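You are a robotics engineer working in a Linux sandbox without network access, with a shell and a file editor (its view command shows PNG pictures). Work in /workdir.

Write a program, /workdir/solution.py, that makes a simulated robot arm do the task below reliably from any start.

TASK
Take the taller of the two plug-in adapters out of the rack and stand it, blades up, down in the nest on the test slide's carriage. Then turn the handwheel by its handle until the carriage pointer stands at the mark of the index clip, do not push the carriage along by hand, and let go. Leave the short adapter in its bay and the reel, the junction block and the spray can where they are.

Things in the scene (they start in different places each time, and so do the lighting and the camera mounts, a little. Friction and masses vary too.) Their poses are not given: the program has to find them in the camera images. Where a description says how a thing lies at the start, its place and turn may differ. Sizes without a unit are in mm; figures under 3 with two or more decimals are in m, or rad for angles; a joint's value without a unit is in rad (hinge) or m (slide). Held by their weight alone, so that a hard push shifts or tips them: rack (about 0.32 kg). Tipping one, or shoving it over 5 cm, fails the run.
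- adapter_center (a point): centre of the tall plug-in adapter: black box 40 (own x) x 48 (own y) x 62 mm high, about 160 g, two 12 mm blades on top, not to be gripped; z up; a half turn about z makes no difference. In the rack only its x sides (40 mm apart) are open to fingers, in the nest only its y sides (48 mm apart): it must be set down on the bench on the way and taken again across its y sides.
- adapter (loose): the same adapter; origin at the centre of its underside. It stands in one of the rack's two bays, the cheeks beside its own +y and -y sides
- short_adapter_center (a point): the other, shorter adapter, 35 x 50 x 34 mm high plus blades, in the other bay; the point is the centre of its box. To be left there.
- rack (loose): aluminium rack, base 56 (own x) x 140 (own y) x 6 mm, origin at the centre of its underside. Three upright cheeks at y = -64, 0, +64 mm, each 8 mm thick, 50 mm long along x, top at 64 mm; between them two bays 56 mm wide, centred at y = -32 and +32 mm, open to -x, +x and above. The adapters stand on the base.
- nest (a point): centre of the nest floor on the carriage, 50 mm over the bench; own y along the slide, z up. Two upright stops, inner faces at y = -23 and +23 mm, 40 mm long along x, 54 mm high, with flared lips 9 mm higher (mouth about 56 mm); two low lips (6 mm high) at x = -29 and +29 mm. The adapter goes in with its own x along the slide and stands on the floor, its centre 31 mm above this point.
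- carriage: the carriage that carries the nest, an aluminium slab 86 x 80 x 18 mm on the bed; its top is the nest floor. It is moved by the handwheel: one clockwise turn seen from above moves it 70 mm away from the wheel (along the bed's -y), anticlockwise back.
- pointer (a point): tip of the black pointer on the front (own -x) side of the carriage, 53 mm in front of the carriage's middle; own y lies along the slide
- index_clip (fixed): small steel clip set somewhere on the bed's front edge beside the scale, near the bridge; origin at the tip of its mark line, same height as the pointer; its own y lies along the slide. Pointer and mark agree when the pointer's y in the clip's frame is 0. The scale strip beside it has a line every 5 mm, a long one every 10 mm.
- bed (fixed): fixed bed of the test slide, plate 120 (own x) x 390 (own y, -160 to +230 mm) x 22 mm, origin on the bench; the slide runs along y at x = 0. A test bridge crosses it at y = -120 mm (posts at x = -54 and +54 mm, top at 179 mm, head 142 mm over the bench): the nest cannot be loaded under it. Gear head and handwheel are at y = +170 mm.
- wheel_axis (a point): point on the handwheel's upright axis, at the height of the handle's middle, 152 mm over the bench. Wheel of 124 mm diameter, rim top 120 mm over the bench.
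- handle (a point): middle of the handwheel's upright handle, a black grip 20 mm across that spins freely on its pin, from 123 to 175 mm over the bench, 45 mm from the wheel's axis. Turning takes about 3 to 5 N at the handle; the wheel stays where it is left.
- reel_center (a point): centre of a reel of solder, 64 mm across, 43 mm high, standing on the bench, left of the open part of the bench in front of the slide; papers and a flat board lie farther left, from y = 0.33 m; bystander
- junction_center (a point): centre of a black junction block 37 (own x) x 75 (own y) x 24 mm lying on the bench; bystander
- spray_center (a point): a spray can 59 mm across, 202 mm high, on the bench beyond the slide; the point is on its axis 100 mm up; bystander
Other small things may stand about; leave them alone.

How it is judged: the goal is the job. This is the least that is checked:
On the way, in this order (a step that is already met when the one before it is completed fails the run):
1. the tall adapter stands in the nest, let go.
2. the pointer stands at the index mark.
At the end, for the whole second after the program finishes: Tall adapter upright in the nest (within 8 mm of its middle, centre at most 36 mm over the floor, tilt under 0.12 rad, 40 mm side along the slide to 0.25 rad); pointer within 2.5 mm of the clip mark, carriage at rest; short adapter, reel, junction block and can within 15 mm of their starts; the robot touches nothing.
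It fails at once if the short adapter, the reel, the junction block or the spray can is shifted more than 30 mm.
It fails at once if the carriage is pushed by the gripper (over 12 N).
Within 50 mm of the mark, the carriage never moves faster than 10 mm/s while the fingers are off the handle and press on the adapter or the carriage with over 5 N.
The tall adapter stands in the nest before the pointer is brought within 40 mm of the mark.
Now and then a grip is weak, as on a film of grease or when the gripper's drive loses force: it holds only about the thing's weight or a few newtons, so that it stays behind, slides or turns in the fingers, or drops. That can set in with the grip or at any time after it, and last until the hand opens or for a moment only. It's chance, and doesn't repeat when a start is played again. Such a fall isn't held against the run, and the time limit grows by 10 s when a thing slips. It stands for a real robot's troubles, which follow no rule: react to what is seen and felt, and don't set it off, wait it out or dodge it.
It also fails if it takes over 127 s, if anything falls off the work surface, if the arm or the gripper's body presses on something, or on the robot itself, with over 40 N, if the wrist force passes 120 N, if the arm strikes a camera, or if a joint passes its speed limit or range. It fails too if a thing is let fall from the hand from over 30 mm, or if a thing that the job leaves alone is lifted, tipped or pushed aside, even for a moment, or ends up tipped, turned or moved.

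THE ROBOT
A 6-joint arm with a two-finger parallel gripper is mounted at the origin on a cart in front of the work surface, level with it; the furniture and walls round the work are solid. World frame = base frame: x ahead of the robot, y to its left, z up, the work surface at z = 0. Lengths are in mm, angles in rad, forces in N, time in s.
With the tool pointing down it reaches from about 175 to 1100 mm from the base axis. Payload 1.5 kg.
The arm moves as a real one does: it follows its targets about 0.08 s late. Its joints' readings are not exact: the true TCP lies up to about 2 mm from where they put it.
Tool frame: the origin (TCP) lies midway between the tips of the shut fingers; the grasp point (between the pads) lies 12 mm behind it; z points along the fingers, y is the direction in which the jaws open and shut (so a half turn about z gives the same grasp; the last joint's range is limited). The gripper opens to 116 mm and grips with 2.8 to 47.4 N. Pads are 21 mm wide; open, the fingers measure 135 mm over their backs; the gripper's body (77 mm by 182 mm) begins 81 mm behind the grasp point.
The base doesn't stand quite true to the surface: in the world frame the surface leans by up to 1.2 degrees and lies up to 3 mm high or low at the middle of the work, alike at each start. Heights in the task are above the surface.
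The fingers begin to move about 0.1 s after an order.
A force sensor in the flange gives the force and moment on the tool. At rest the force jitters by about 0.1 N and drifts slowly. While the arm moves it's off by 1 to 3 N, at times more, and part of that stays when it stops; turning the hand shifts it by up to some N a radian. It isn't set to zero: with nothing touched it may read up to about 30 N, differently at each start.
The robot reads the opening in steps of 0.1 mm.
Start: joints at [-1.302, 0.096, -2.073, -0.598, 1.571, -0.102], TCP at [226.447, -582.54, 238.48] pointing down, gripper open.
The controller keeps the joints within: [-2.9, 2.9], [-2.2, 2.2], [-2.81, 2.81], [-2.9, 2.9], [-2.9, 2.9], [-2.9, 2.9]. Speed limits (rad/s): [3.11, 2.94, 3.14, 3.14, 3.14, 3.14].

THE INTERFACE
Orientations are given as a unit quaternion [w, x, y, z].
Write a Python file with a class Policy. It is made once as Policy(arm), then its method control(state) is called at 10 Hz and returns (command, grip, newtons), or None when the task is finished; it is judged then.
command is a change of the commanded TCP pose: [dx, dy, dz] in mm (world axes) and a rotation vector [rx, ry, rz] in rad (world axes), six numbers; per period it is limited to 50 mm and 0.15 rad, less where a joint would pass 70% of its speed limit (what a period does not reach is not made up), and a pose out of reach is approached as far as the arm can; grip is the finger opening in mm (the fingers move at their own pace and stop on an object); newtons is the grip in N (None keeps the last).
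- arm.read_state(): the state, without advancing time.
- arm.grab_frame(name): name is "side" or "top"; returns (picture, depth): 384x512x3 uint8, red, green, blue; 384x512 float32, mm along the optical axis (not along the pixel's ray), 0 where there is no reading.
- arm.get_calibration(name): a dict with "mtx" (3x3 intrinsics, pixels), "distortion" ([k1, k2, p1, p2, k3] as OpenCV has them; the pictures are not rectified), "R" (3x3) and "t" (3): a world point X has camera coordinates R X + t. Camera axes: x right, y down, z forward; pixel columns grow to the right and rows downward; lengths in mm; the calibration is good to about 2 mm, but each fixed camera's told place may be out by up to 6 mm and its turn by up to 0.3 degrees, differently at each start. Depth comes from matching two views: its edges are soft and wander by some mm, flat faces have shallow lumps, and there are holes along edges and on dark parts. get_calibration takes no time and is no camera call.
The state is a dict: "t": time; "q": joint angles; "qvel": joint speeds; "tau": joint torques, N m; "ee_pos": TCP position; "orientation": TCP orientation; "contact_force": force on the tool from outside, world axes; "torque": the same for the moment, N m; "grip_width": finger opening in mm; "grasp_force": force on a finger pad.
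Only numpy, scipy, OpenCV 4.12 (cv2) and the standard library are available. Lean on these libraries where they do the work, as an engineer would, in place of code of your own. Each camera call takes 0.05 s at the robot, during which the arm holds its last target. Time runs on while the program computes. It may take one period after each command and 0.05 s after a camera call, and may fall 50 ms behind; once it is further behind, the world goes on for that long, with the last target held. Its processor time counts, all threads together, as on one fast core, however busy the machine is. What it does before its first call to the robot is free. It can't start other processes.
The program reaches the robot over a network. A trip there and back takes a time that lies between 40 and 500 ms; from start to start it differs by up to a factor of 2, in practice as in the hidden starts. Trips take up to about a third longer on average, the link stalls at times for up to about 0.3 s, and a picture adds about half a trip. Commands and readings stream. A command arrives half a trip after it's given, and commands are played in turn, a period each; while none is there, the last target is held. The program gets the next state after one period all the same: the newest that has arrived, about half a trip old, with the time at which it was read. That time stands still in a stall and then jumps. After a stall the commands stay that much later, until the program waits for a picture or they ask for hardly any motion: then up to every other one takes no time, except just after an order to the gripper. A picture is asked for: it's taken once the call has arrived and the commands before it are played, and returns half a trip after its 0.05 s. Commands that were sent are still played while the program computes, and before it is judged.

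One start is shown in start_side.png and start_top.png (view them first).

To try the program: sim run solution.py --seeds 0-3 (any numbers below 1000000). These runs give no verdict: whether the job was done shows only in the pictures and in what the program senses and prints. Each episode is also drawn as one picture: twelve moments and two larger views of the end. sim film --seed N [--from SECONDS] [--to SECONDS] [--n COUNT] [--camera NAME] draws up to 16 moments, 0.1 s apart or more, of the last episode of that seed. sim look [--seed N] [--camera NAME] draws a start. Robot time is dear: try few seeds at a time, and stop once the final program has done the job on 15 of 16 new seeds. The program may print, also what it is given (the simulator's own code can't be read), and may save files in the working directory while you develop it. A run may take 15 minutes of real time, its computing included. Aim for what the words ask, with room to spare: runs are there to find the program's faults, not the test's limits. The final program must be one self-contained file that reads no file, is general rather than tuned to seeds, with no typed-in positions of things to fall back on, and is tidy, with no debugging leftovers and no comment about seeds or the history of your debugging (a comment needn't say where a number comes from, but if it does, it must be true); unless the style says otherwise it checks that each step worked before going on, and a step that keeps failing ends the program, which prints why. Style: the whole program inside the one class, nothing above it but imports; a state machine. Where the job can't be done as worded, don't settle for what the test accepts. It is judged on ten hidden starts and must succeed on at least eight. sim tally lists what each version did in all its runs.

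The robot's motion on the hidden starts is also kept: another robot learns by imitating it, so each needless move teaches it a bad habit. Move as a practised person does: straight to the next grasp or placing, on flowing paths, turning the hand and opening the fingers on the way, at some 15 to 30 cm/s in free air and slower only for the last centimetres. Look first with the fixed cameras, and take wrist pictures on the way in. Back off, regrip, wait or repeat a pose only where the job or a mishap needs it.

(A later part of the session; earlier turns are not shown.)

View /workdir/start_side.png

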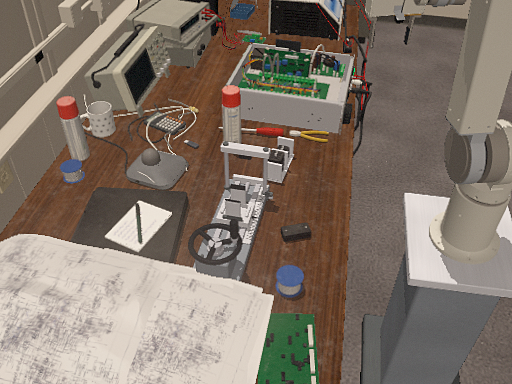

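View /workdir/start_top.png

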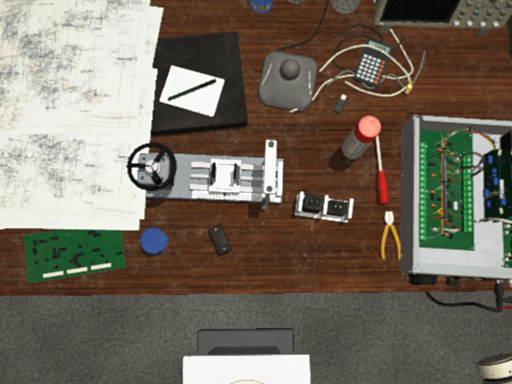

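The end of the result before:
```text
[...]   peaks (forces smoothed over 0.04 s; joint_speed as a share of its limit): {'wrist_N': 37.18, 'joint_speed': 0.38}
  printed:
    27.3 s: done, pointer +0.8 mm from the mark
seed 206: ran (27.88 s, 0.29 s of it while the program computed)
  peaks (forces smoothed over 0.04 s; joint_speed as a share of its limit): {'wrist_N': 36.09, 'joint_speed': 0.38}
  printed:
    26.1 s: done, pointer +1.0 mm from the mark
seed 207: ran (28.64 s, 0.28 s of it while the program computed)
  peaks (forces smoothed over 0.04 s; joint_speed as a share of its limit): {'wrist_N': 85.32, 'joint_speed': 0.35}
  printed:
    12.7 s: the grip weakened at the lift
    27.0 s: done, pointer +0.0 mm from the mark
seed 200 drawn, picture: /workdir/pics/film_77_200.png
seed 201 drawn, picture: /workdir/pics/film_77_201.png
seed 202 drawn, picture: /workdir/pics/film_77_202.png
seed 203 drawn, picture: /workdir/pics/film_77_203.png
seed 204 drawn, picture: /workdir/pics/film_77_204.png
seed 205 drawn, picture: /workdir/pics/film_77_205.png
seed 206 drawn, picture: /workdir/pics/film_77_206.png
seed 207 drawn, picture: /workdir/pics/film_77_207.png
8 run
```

```bash
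cd /workdir; sim run solution.py --seeds 208-215; sim tally | tail -3
```

View /workdir/pics/film_77_207.png

```text
seed 208: ran (26.62 s, 0.28 s of it while the program computed)
  peaks (forces smoothed over 0.04 s; joint_speed as a share of its limit): {'wrist_N': 38.23, 'joint_speed': 0.38}
  printed:
    24.9 s: done, pointer +0.8 mm from the mark
seed 209: ran (27.01 s, 0.26 s of it while the program computed)
  peaks (forces smoothed over 0.04 s; joint_speed as a share of its limit): {'wrist_N': 30.38, 'joint_speed': 0.38}
  printed:
    23.1 s: the pointer is off the mark
    25.5 s: done, pointer -0.6 mm from the mark
seed 210: ran (27.59 s, 0.28 s of it while the program computed)
  peaks (forces smoothed over 0.04 s; joint_speed as a share of its limit): {'wrist_N': 58.02, 'joint_speed': 0.38}
  printed:
    25.9 s: done, pointer +0.2 mm from the mark
seed 211: ran (25.61 s, 0.28 s of it while the program computed)
  peaks (forces smoothed over 0.04 s; joint_speed as a share of its limit): {'wrist_N': 52.71, 'joint_speed': 0.37}
  printed:
    24.0 s: done, pointer +0.1 mm from the mark
seed 212: ran (42.93 s, 0.25 s of it while the program computed)
  peaks (forces smoothed over 0.04 s; joint_speed as a share of its limit): {'wrist_N': 56.43, 'joint_speed': 0.38}
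  printed:
    5.8 s: the grip weakened at the lift
    18.1 s: the adapter did not reach the nest's floor
    22.1 s: the adapter had to be put down afresh
    41.2 s: done, pointer +0.5 mm from the mark
seed 213: ran (27.29 s, 0.29 s of it while the program computed)
  peaks (forces smoothed over 0.04 s; joint_speed as a share of its limit): {'wrist_N': 41.85, 'joint_speed': 0.35}
  printed:
    25.7 s: done, pointer +0.8 mm from the mark
seed 214: ran (28.41 s, 0.3 s of it while the program computed)
  peaks (forces smoothed over 0.04 s; joint_speed as a share of its limit): {'wrist_N': 61.86, 'joint_speed': 0.38}
  printed:
    24.1 s: the pointer is off the mark
    26.7 s: done, pointer -1.0 mm from the mark
seed 215: ran (27.48 s, 0.24 s of it while the program computed)
  peaks (forces smoothed over 0.04 s; joint_speed as a share of its limit): {'wrist_N': 36.18, 'joint_speed': 0.38}
  printed:
    25.8 s: done, pointer +0.6 mm from the mark
seed 208 drawn, picture: /workdir/pics/film_85_208.png
seed 209 drawn, picture: /workdir/pics/film_85_209.png
seed 210 drawn, picture: /workdir/pics/film_85_210.png
seed 211 drawn, picture: /workdir/pics/film_85_211.png
seed 212 drawn, picture: /workdir/pics/film_85_212.png
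seed 213 drawn, picture: /workdir/pics/film_85_213.png
seed 214 drawn, picture: /workdir/pics/film_85_214.png
seed 215 drawn, picture: /workdir/pics/film_85_215.png
8 run
version 20, dev/run.py: 2 runs, on seeds 111,115; peak wrist force 84 N, highest fall 0 mm, largest shift of a thing to be left alone 0 mm
version 21, dev/run.py: 2 runs, on seeds 111,115; peak wrist force 65 N, highest fall 0 mm, largest shift of a thing to be left alone 0 mm
version 22, solution.py as it stands: 16 runs, on seeds 200-215; peak wrist force 85 N, highest fall 0 mm, largest shift of a thing to be left alone 1 mm
```

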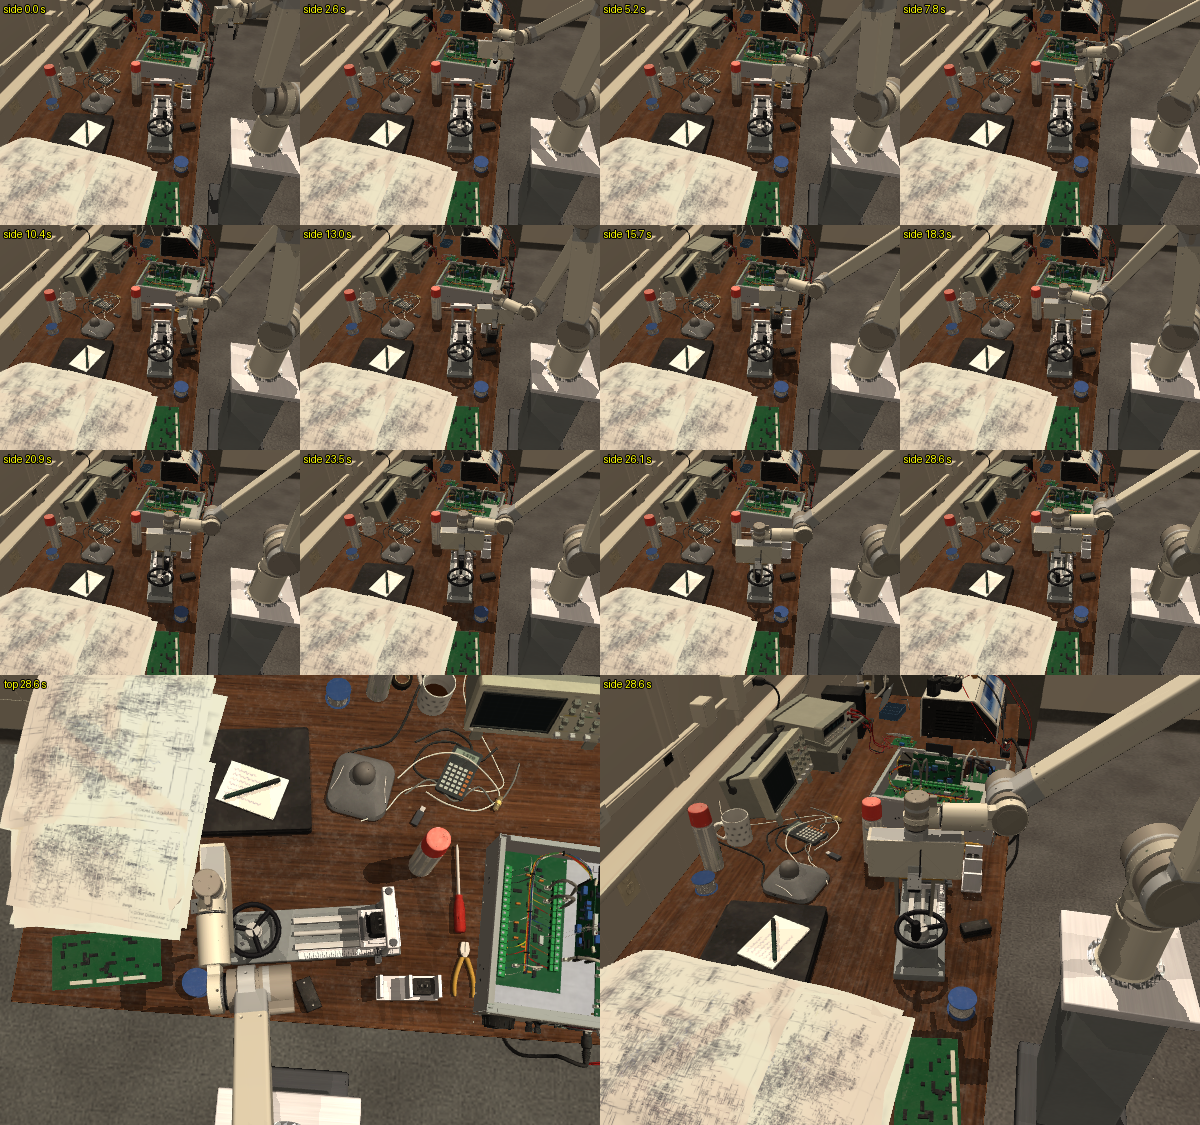

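```bash
cd /workdir; for s in $(seq 200 215); do sim film --seed $s --n 2 --camera top; done; sim film --seed 212 --from 15.5 --to 23 --n 16 --camera side; python3 - <<'E'
import cv2,glob
print([(f,cv2.imread(f).shape) for f in sorted(glob.glob('/workdir/pics/part_*_20[01].png'))])
E
```

View /workdir/pics/film_85_212.png

```text
picture: /workdir/pics/part_22_200.png
picture: /workdir/pics/part_23_201.png
picture: /workdir/pics/part_24_202.png
picture: /workdir/pics/part_25_203.png
picture: /workdir/pics/part_26_204.png
picture: /workdir/pics/part_27_205.png
picture: /workdir/pics/part_28_206.png
picture: /workdir/pics/part_29_207.png
picture: /workdir/pics/part_30_208.png
picture: /workdir/pics/part_31_209.png
picture: /workdir/pics/part_32_210.png
picture: /workdir/pics/part_33_211.png
picture: /workdir/pics/part_34_212.png
picture: /workdir/pics/part_35_213.png
picture: /workdir/pics/part_36_214.png
picture: /workdir/pics/part_37_215.png
picture: /workdir/pics/part_38_212.png
[('/workdir/pics/part_22_200.png', (450, 1200, 3)), ('/workdir/pics/part_23_201.png', (450, 1200, 3))]
```

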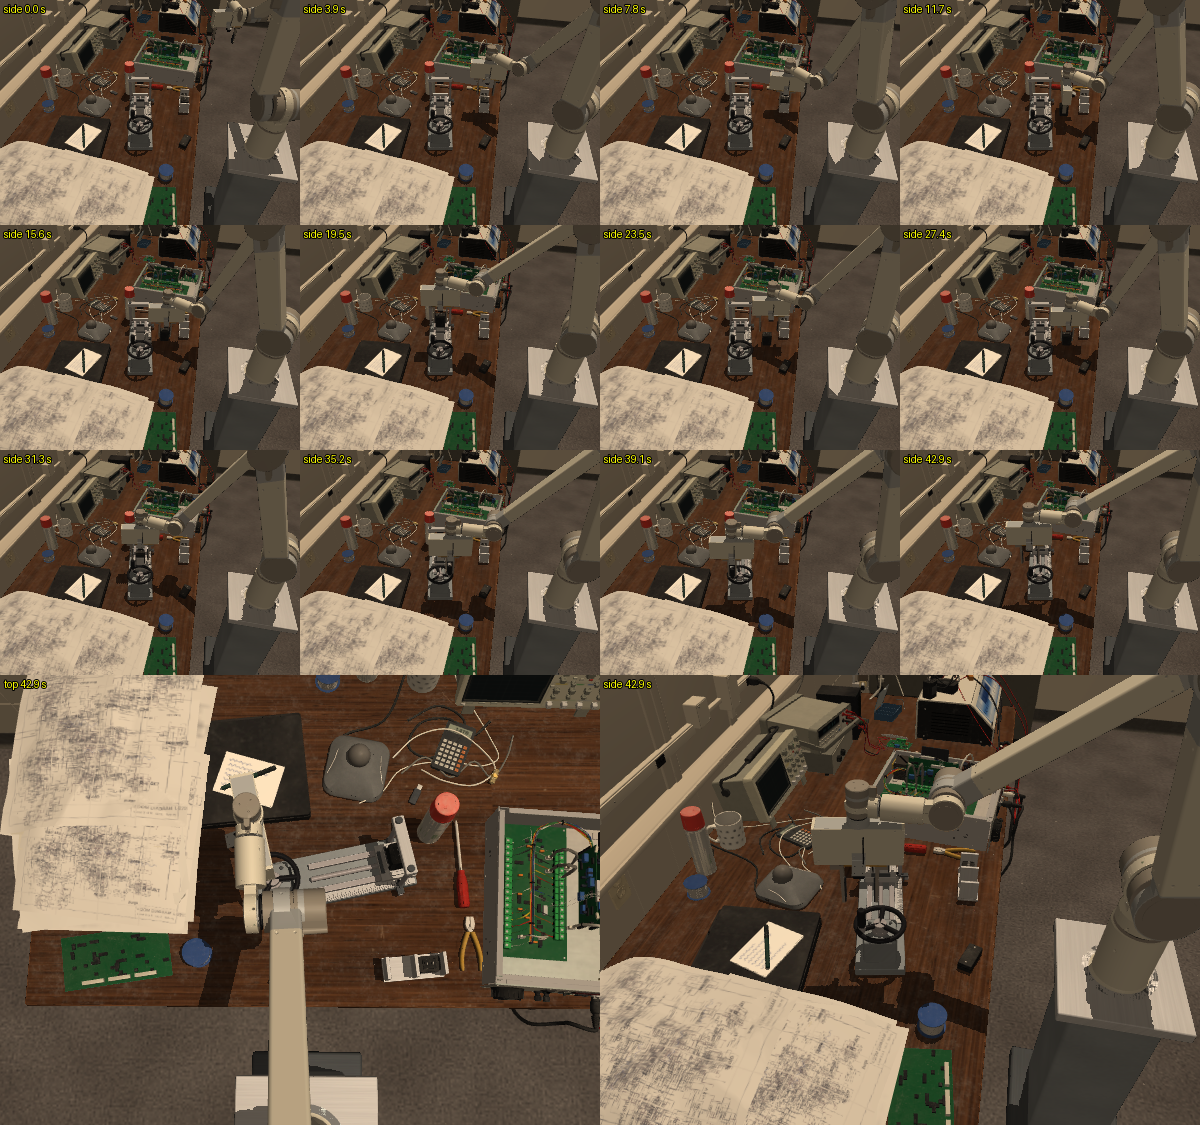

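```bash
cd /workdir; sim film --seed 212 --from 17.0 --to 18.5 --n 4 --camera side; python3 - <<'E'
import cv2,glob,numpy as np
A=[];B=[]
for i,s in enumerate(range(200,216)):
    im=cv2.imread(f'/workdir/pics/part_{22+i}_{s}.png');a,b=im[:,:600],im[:,600:]
    d=cv2.absdiff(a,b).max(2);c=(slice(110,360),slice(160,490))
    t=np.hstack([cv2.resize(b[c],None,fx=1.4,fy=1.4),cv2.resize(np.dstack([np.clip(d[c]*3.,0,255).astype(np.uint8)]*3),None,fx=1.4,fy=1.4)])
    cv2.putText(t,str(s),(4,20),0,.7,(0,255,0),2);A.append(t)
for k in (0,1): cv2.imwrite(f'/workdir/pics/end{k}.png',np.vstack([np.hstack(A[8*k+i:8*k+i+2]) for i in range(0,8,2)]))
E
```

View /workdir/pics/end0.png

View /workdir/pics/end1.png

View /workdir/pics/part_39_212.png

```text
picture: /workdir/pics/part_39_212.png
```

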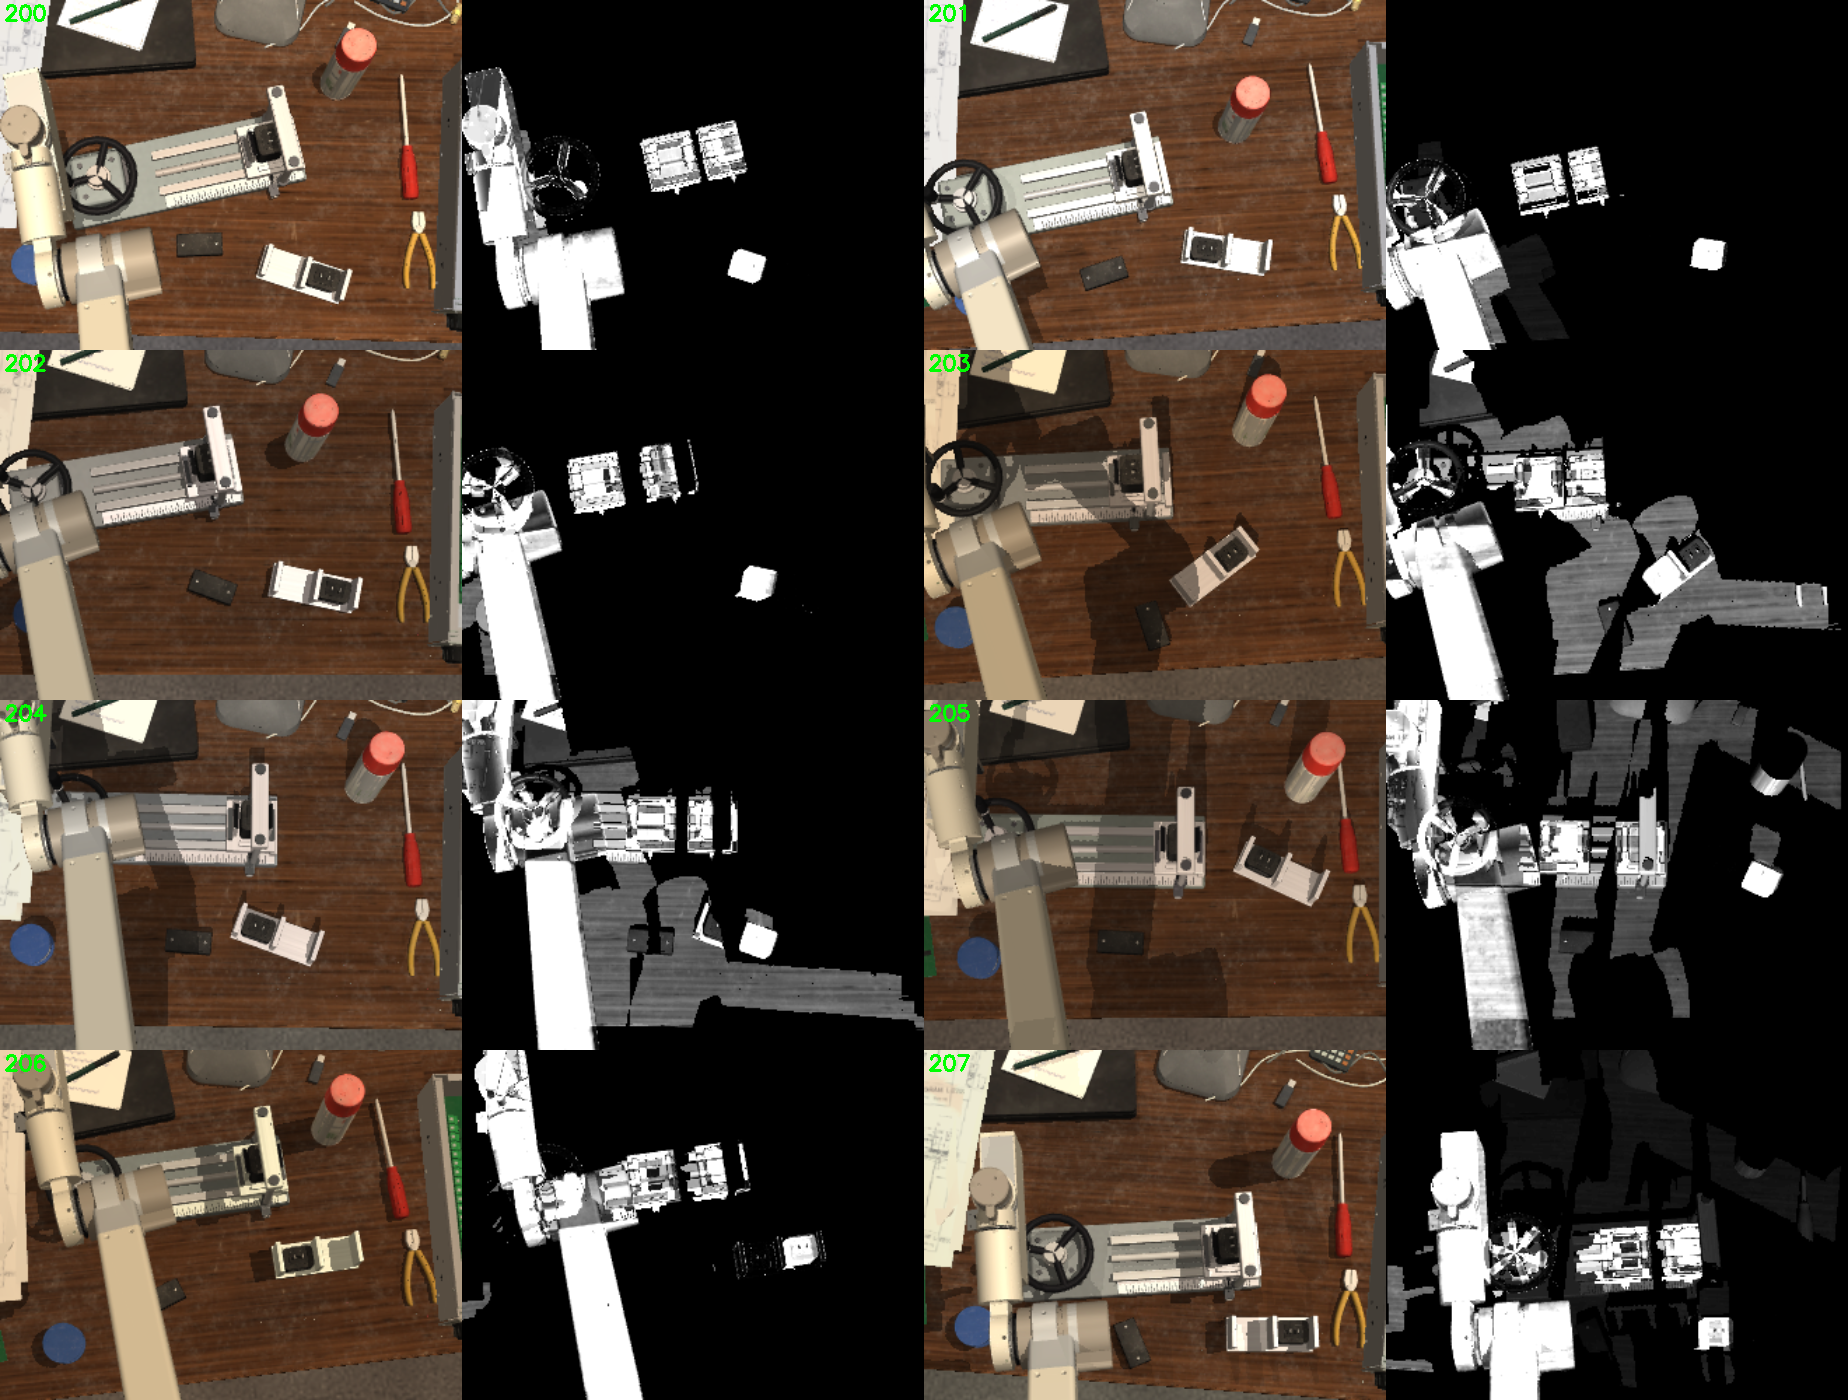

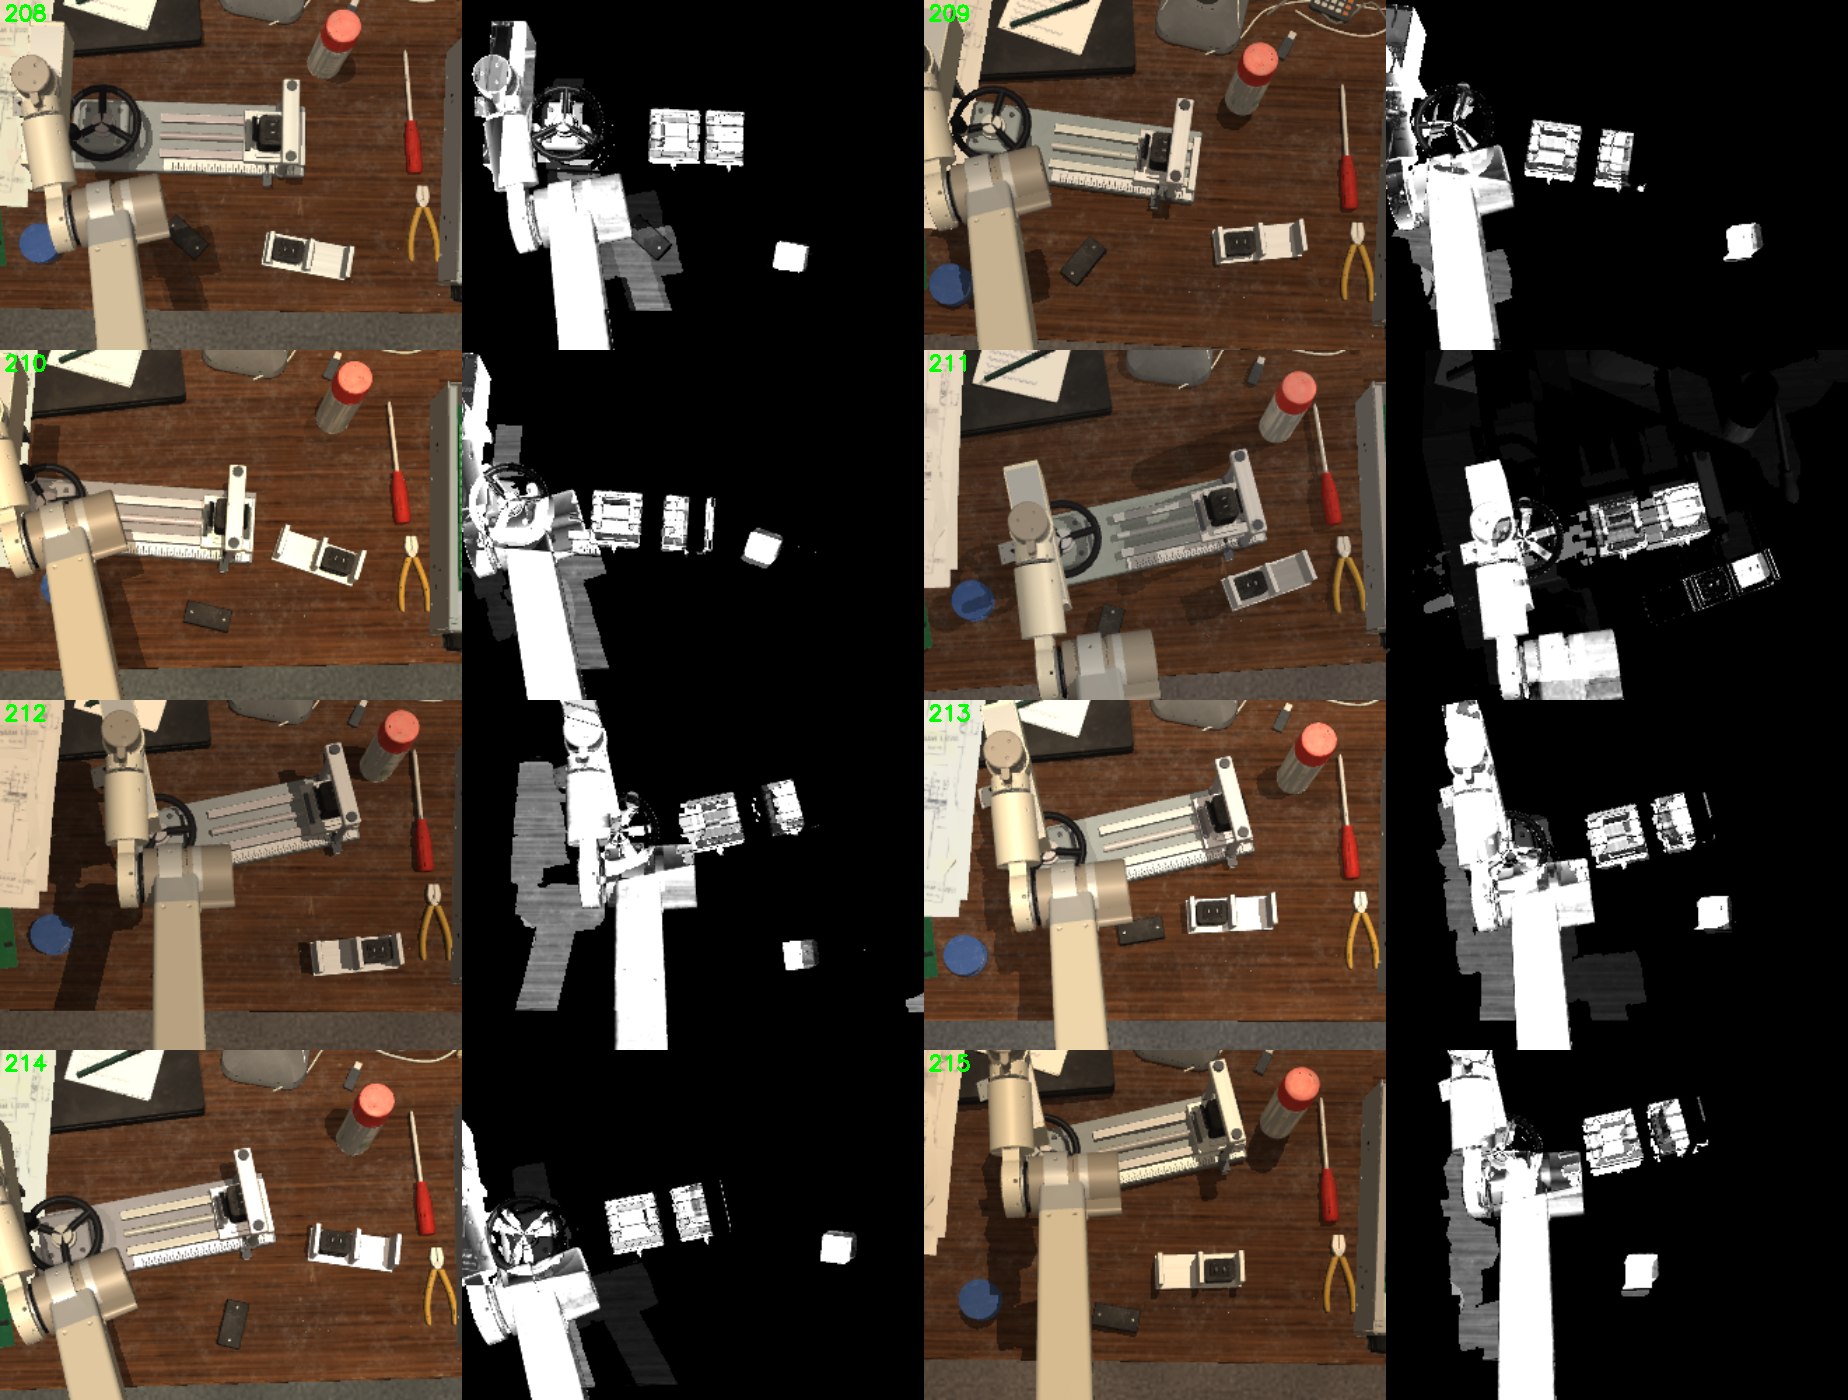

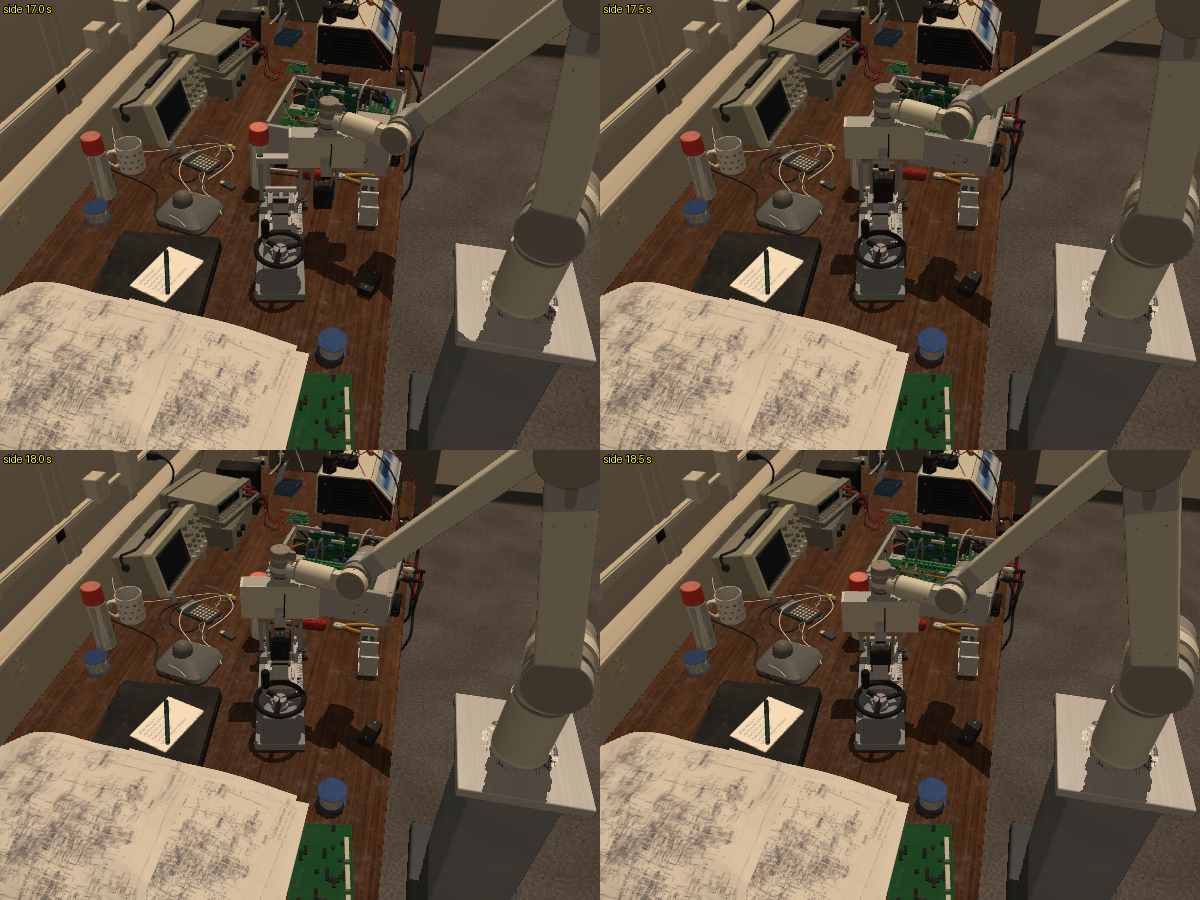

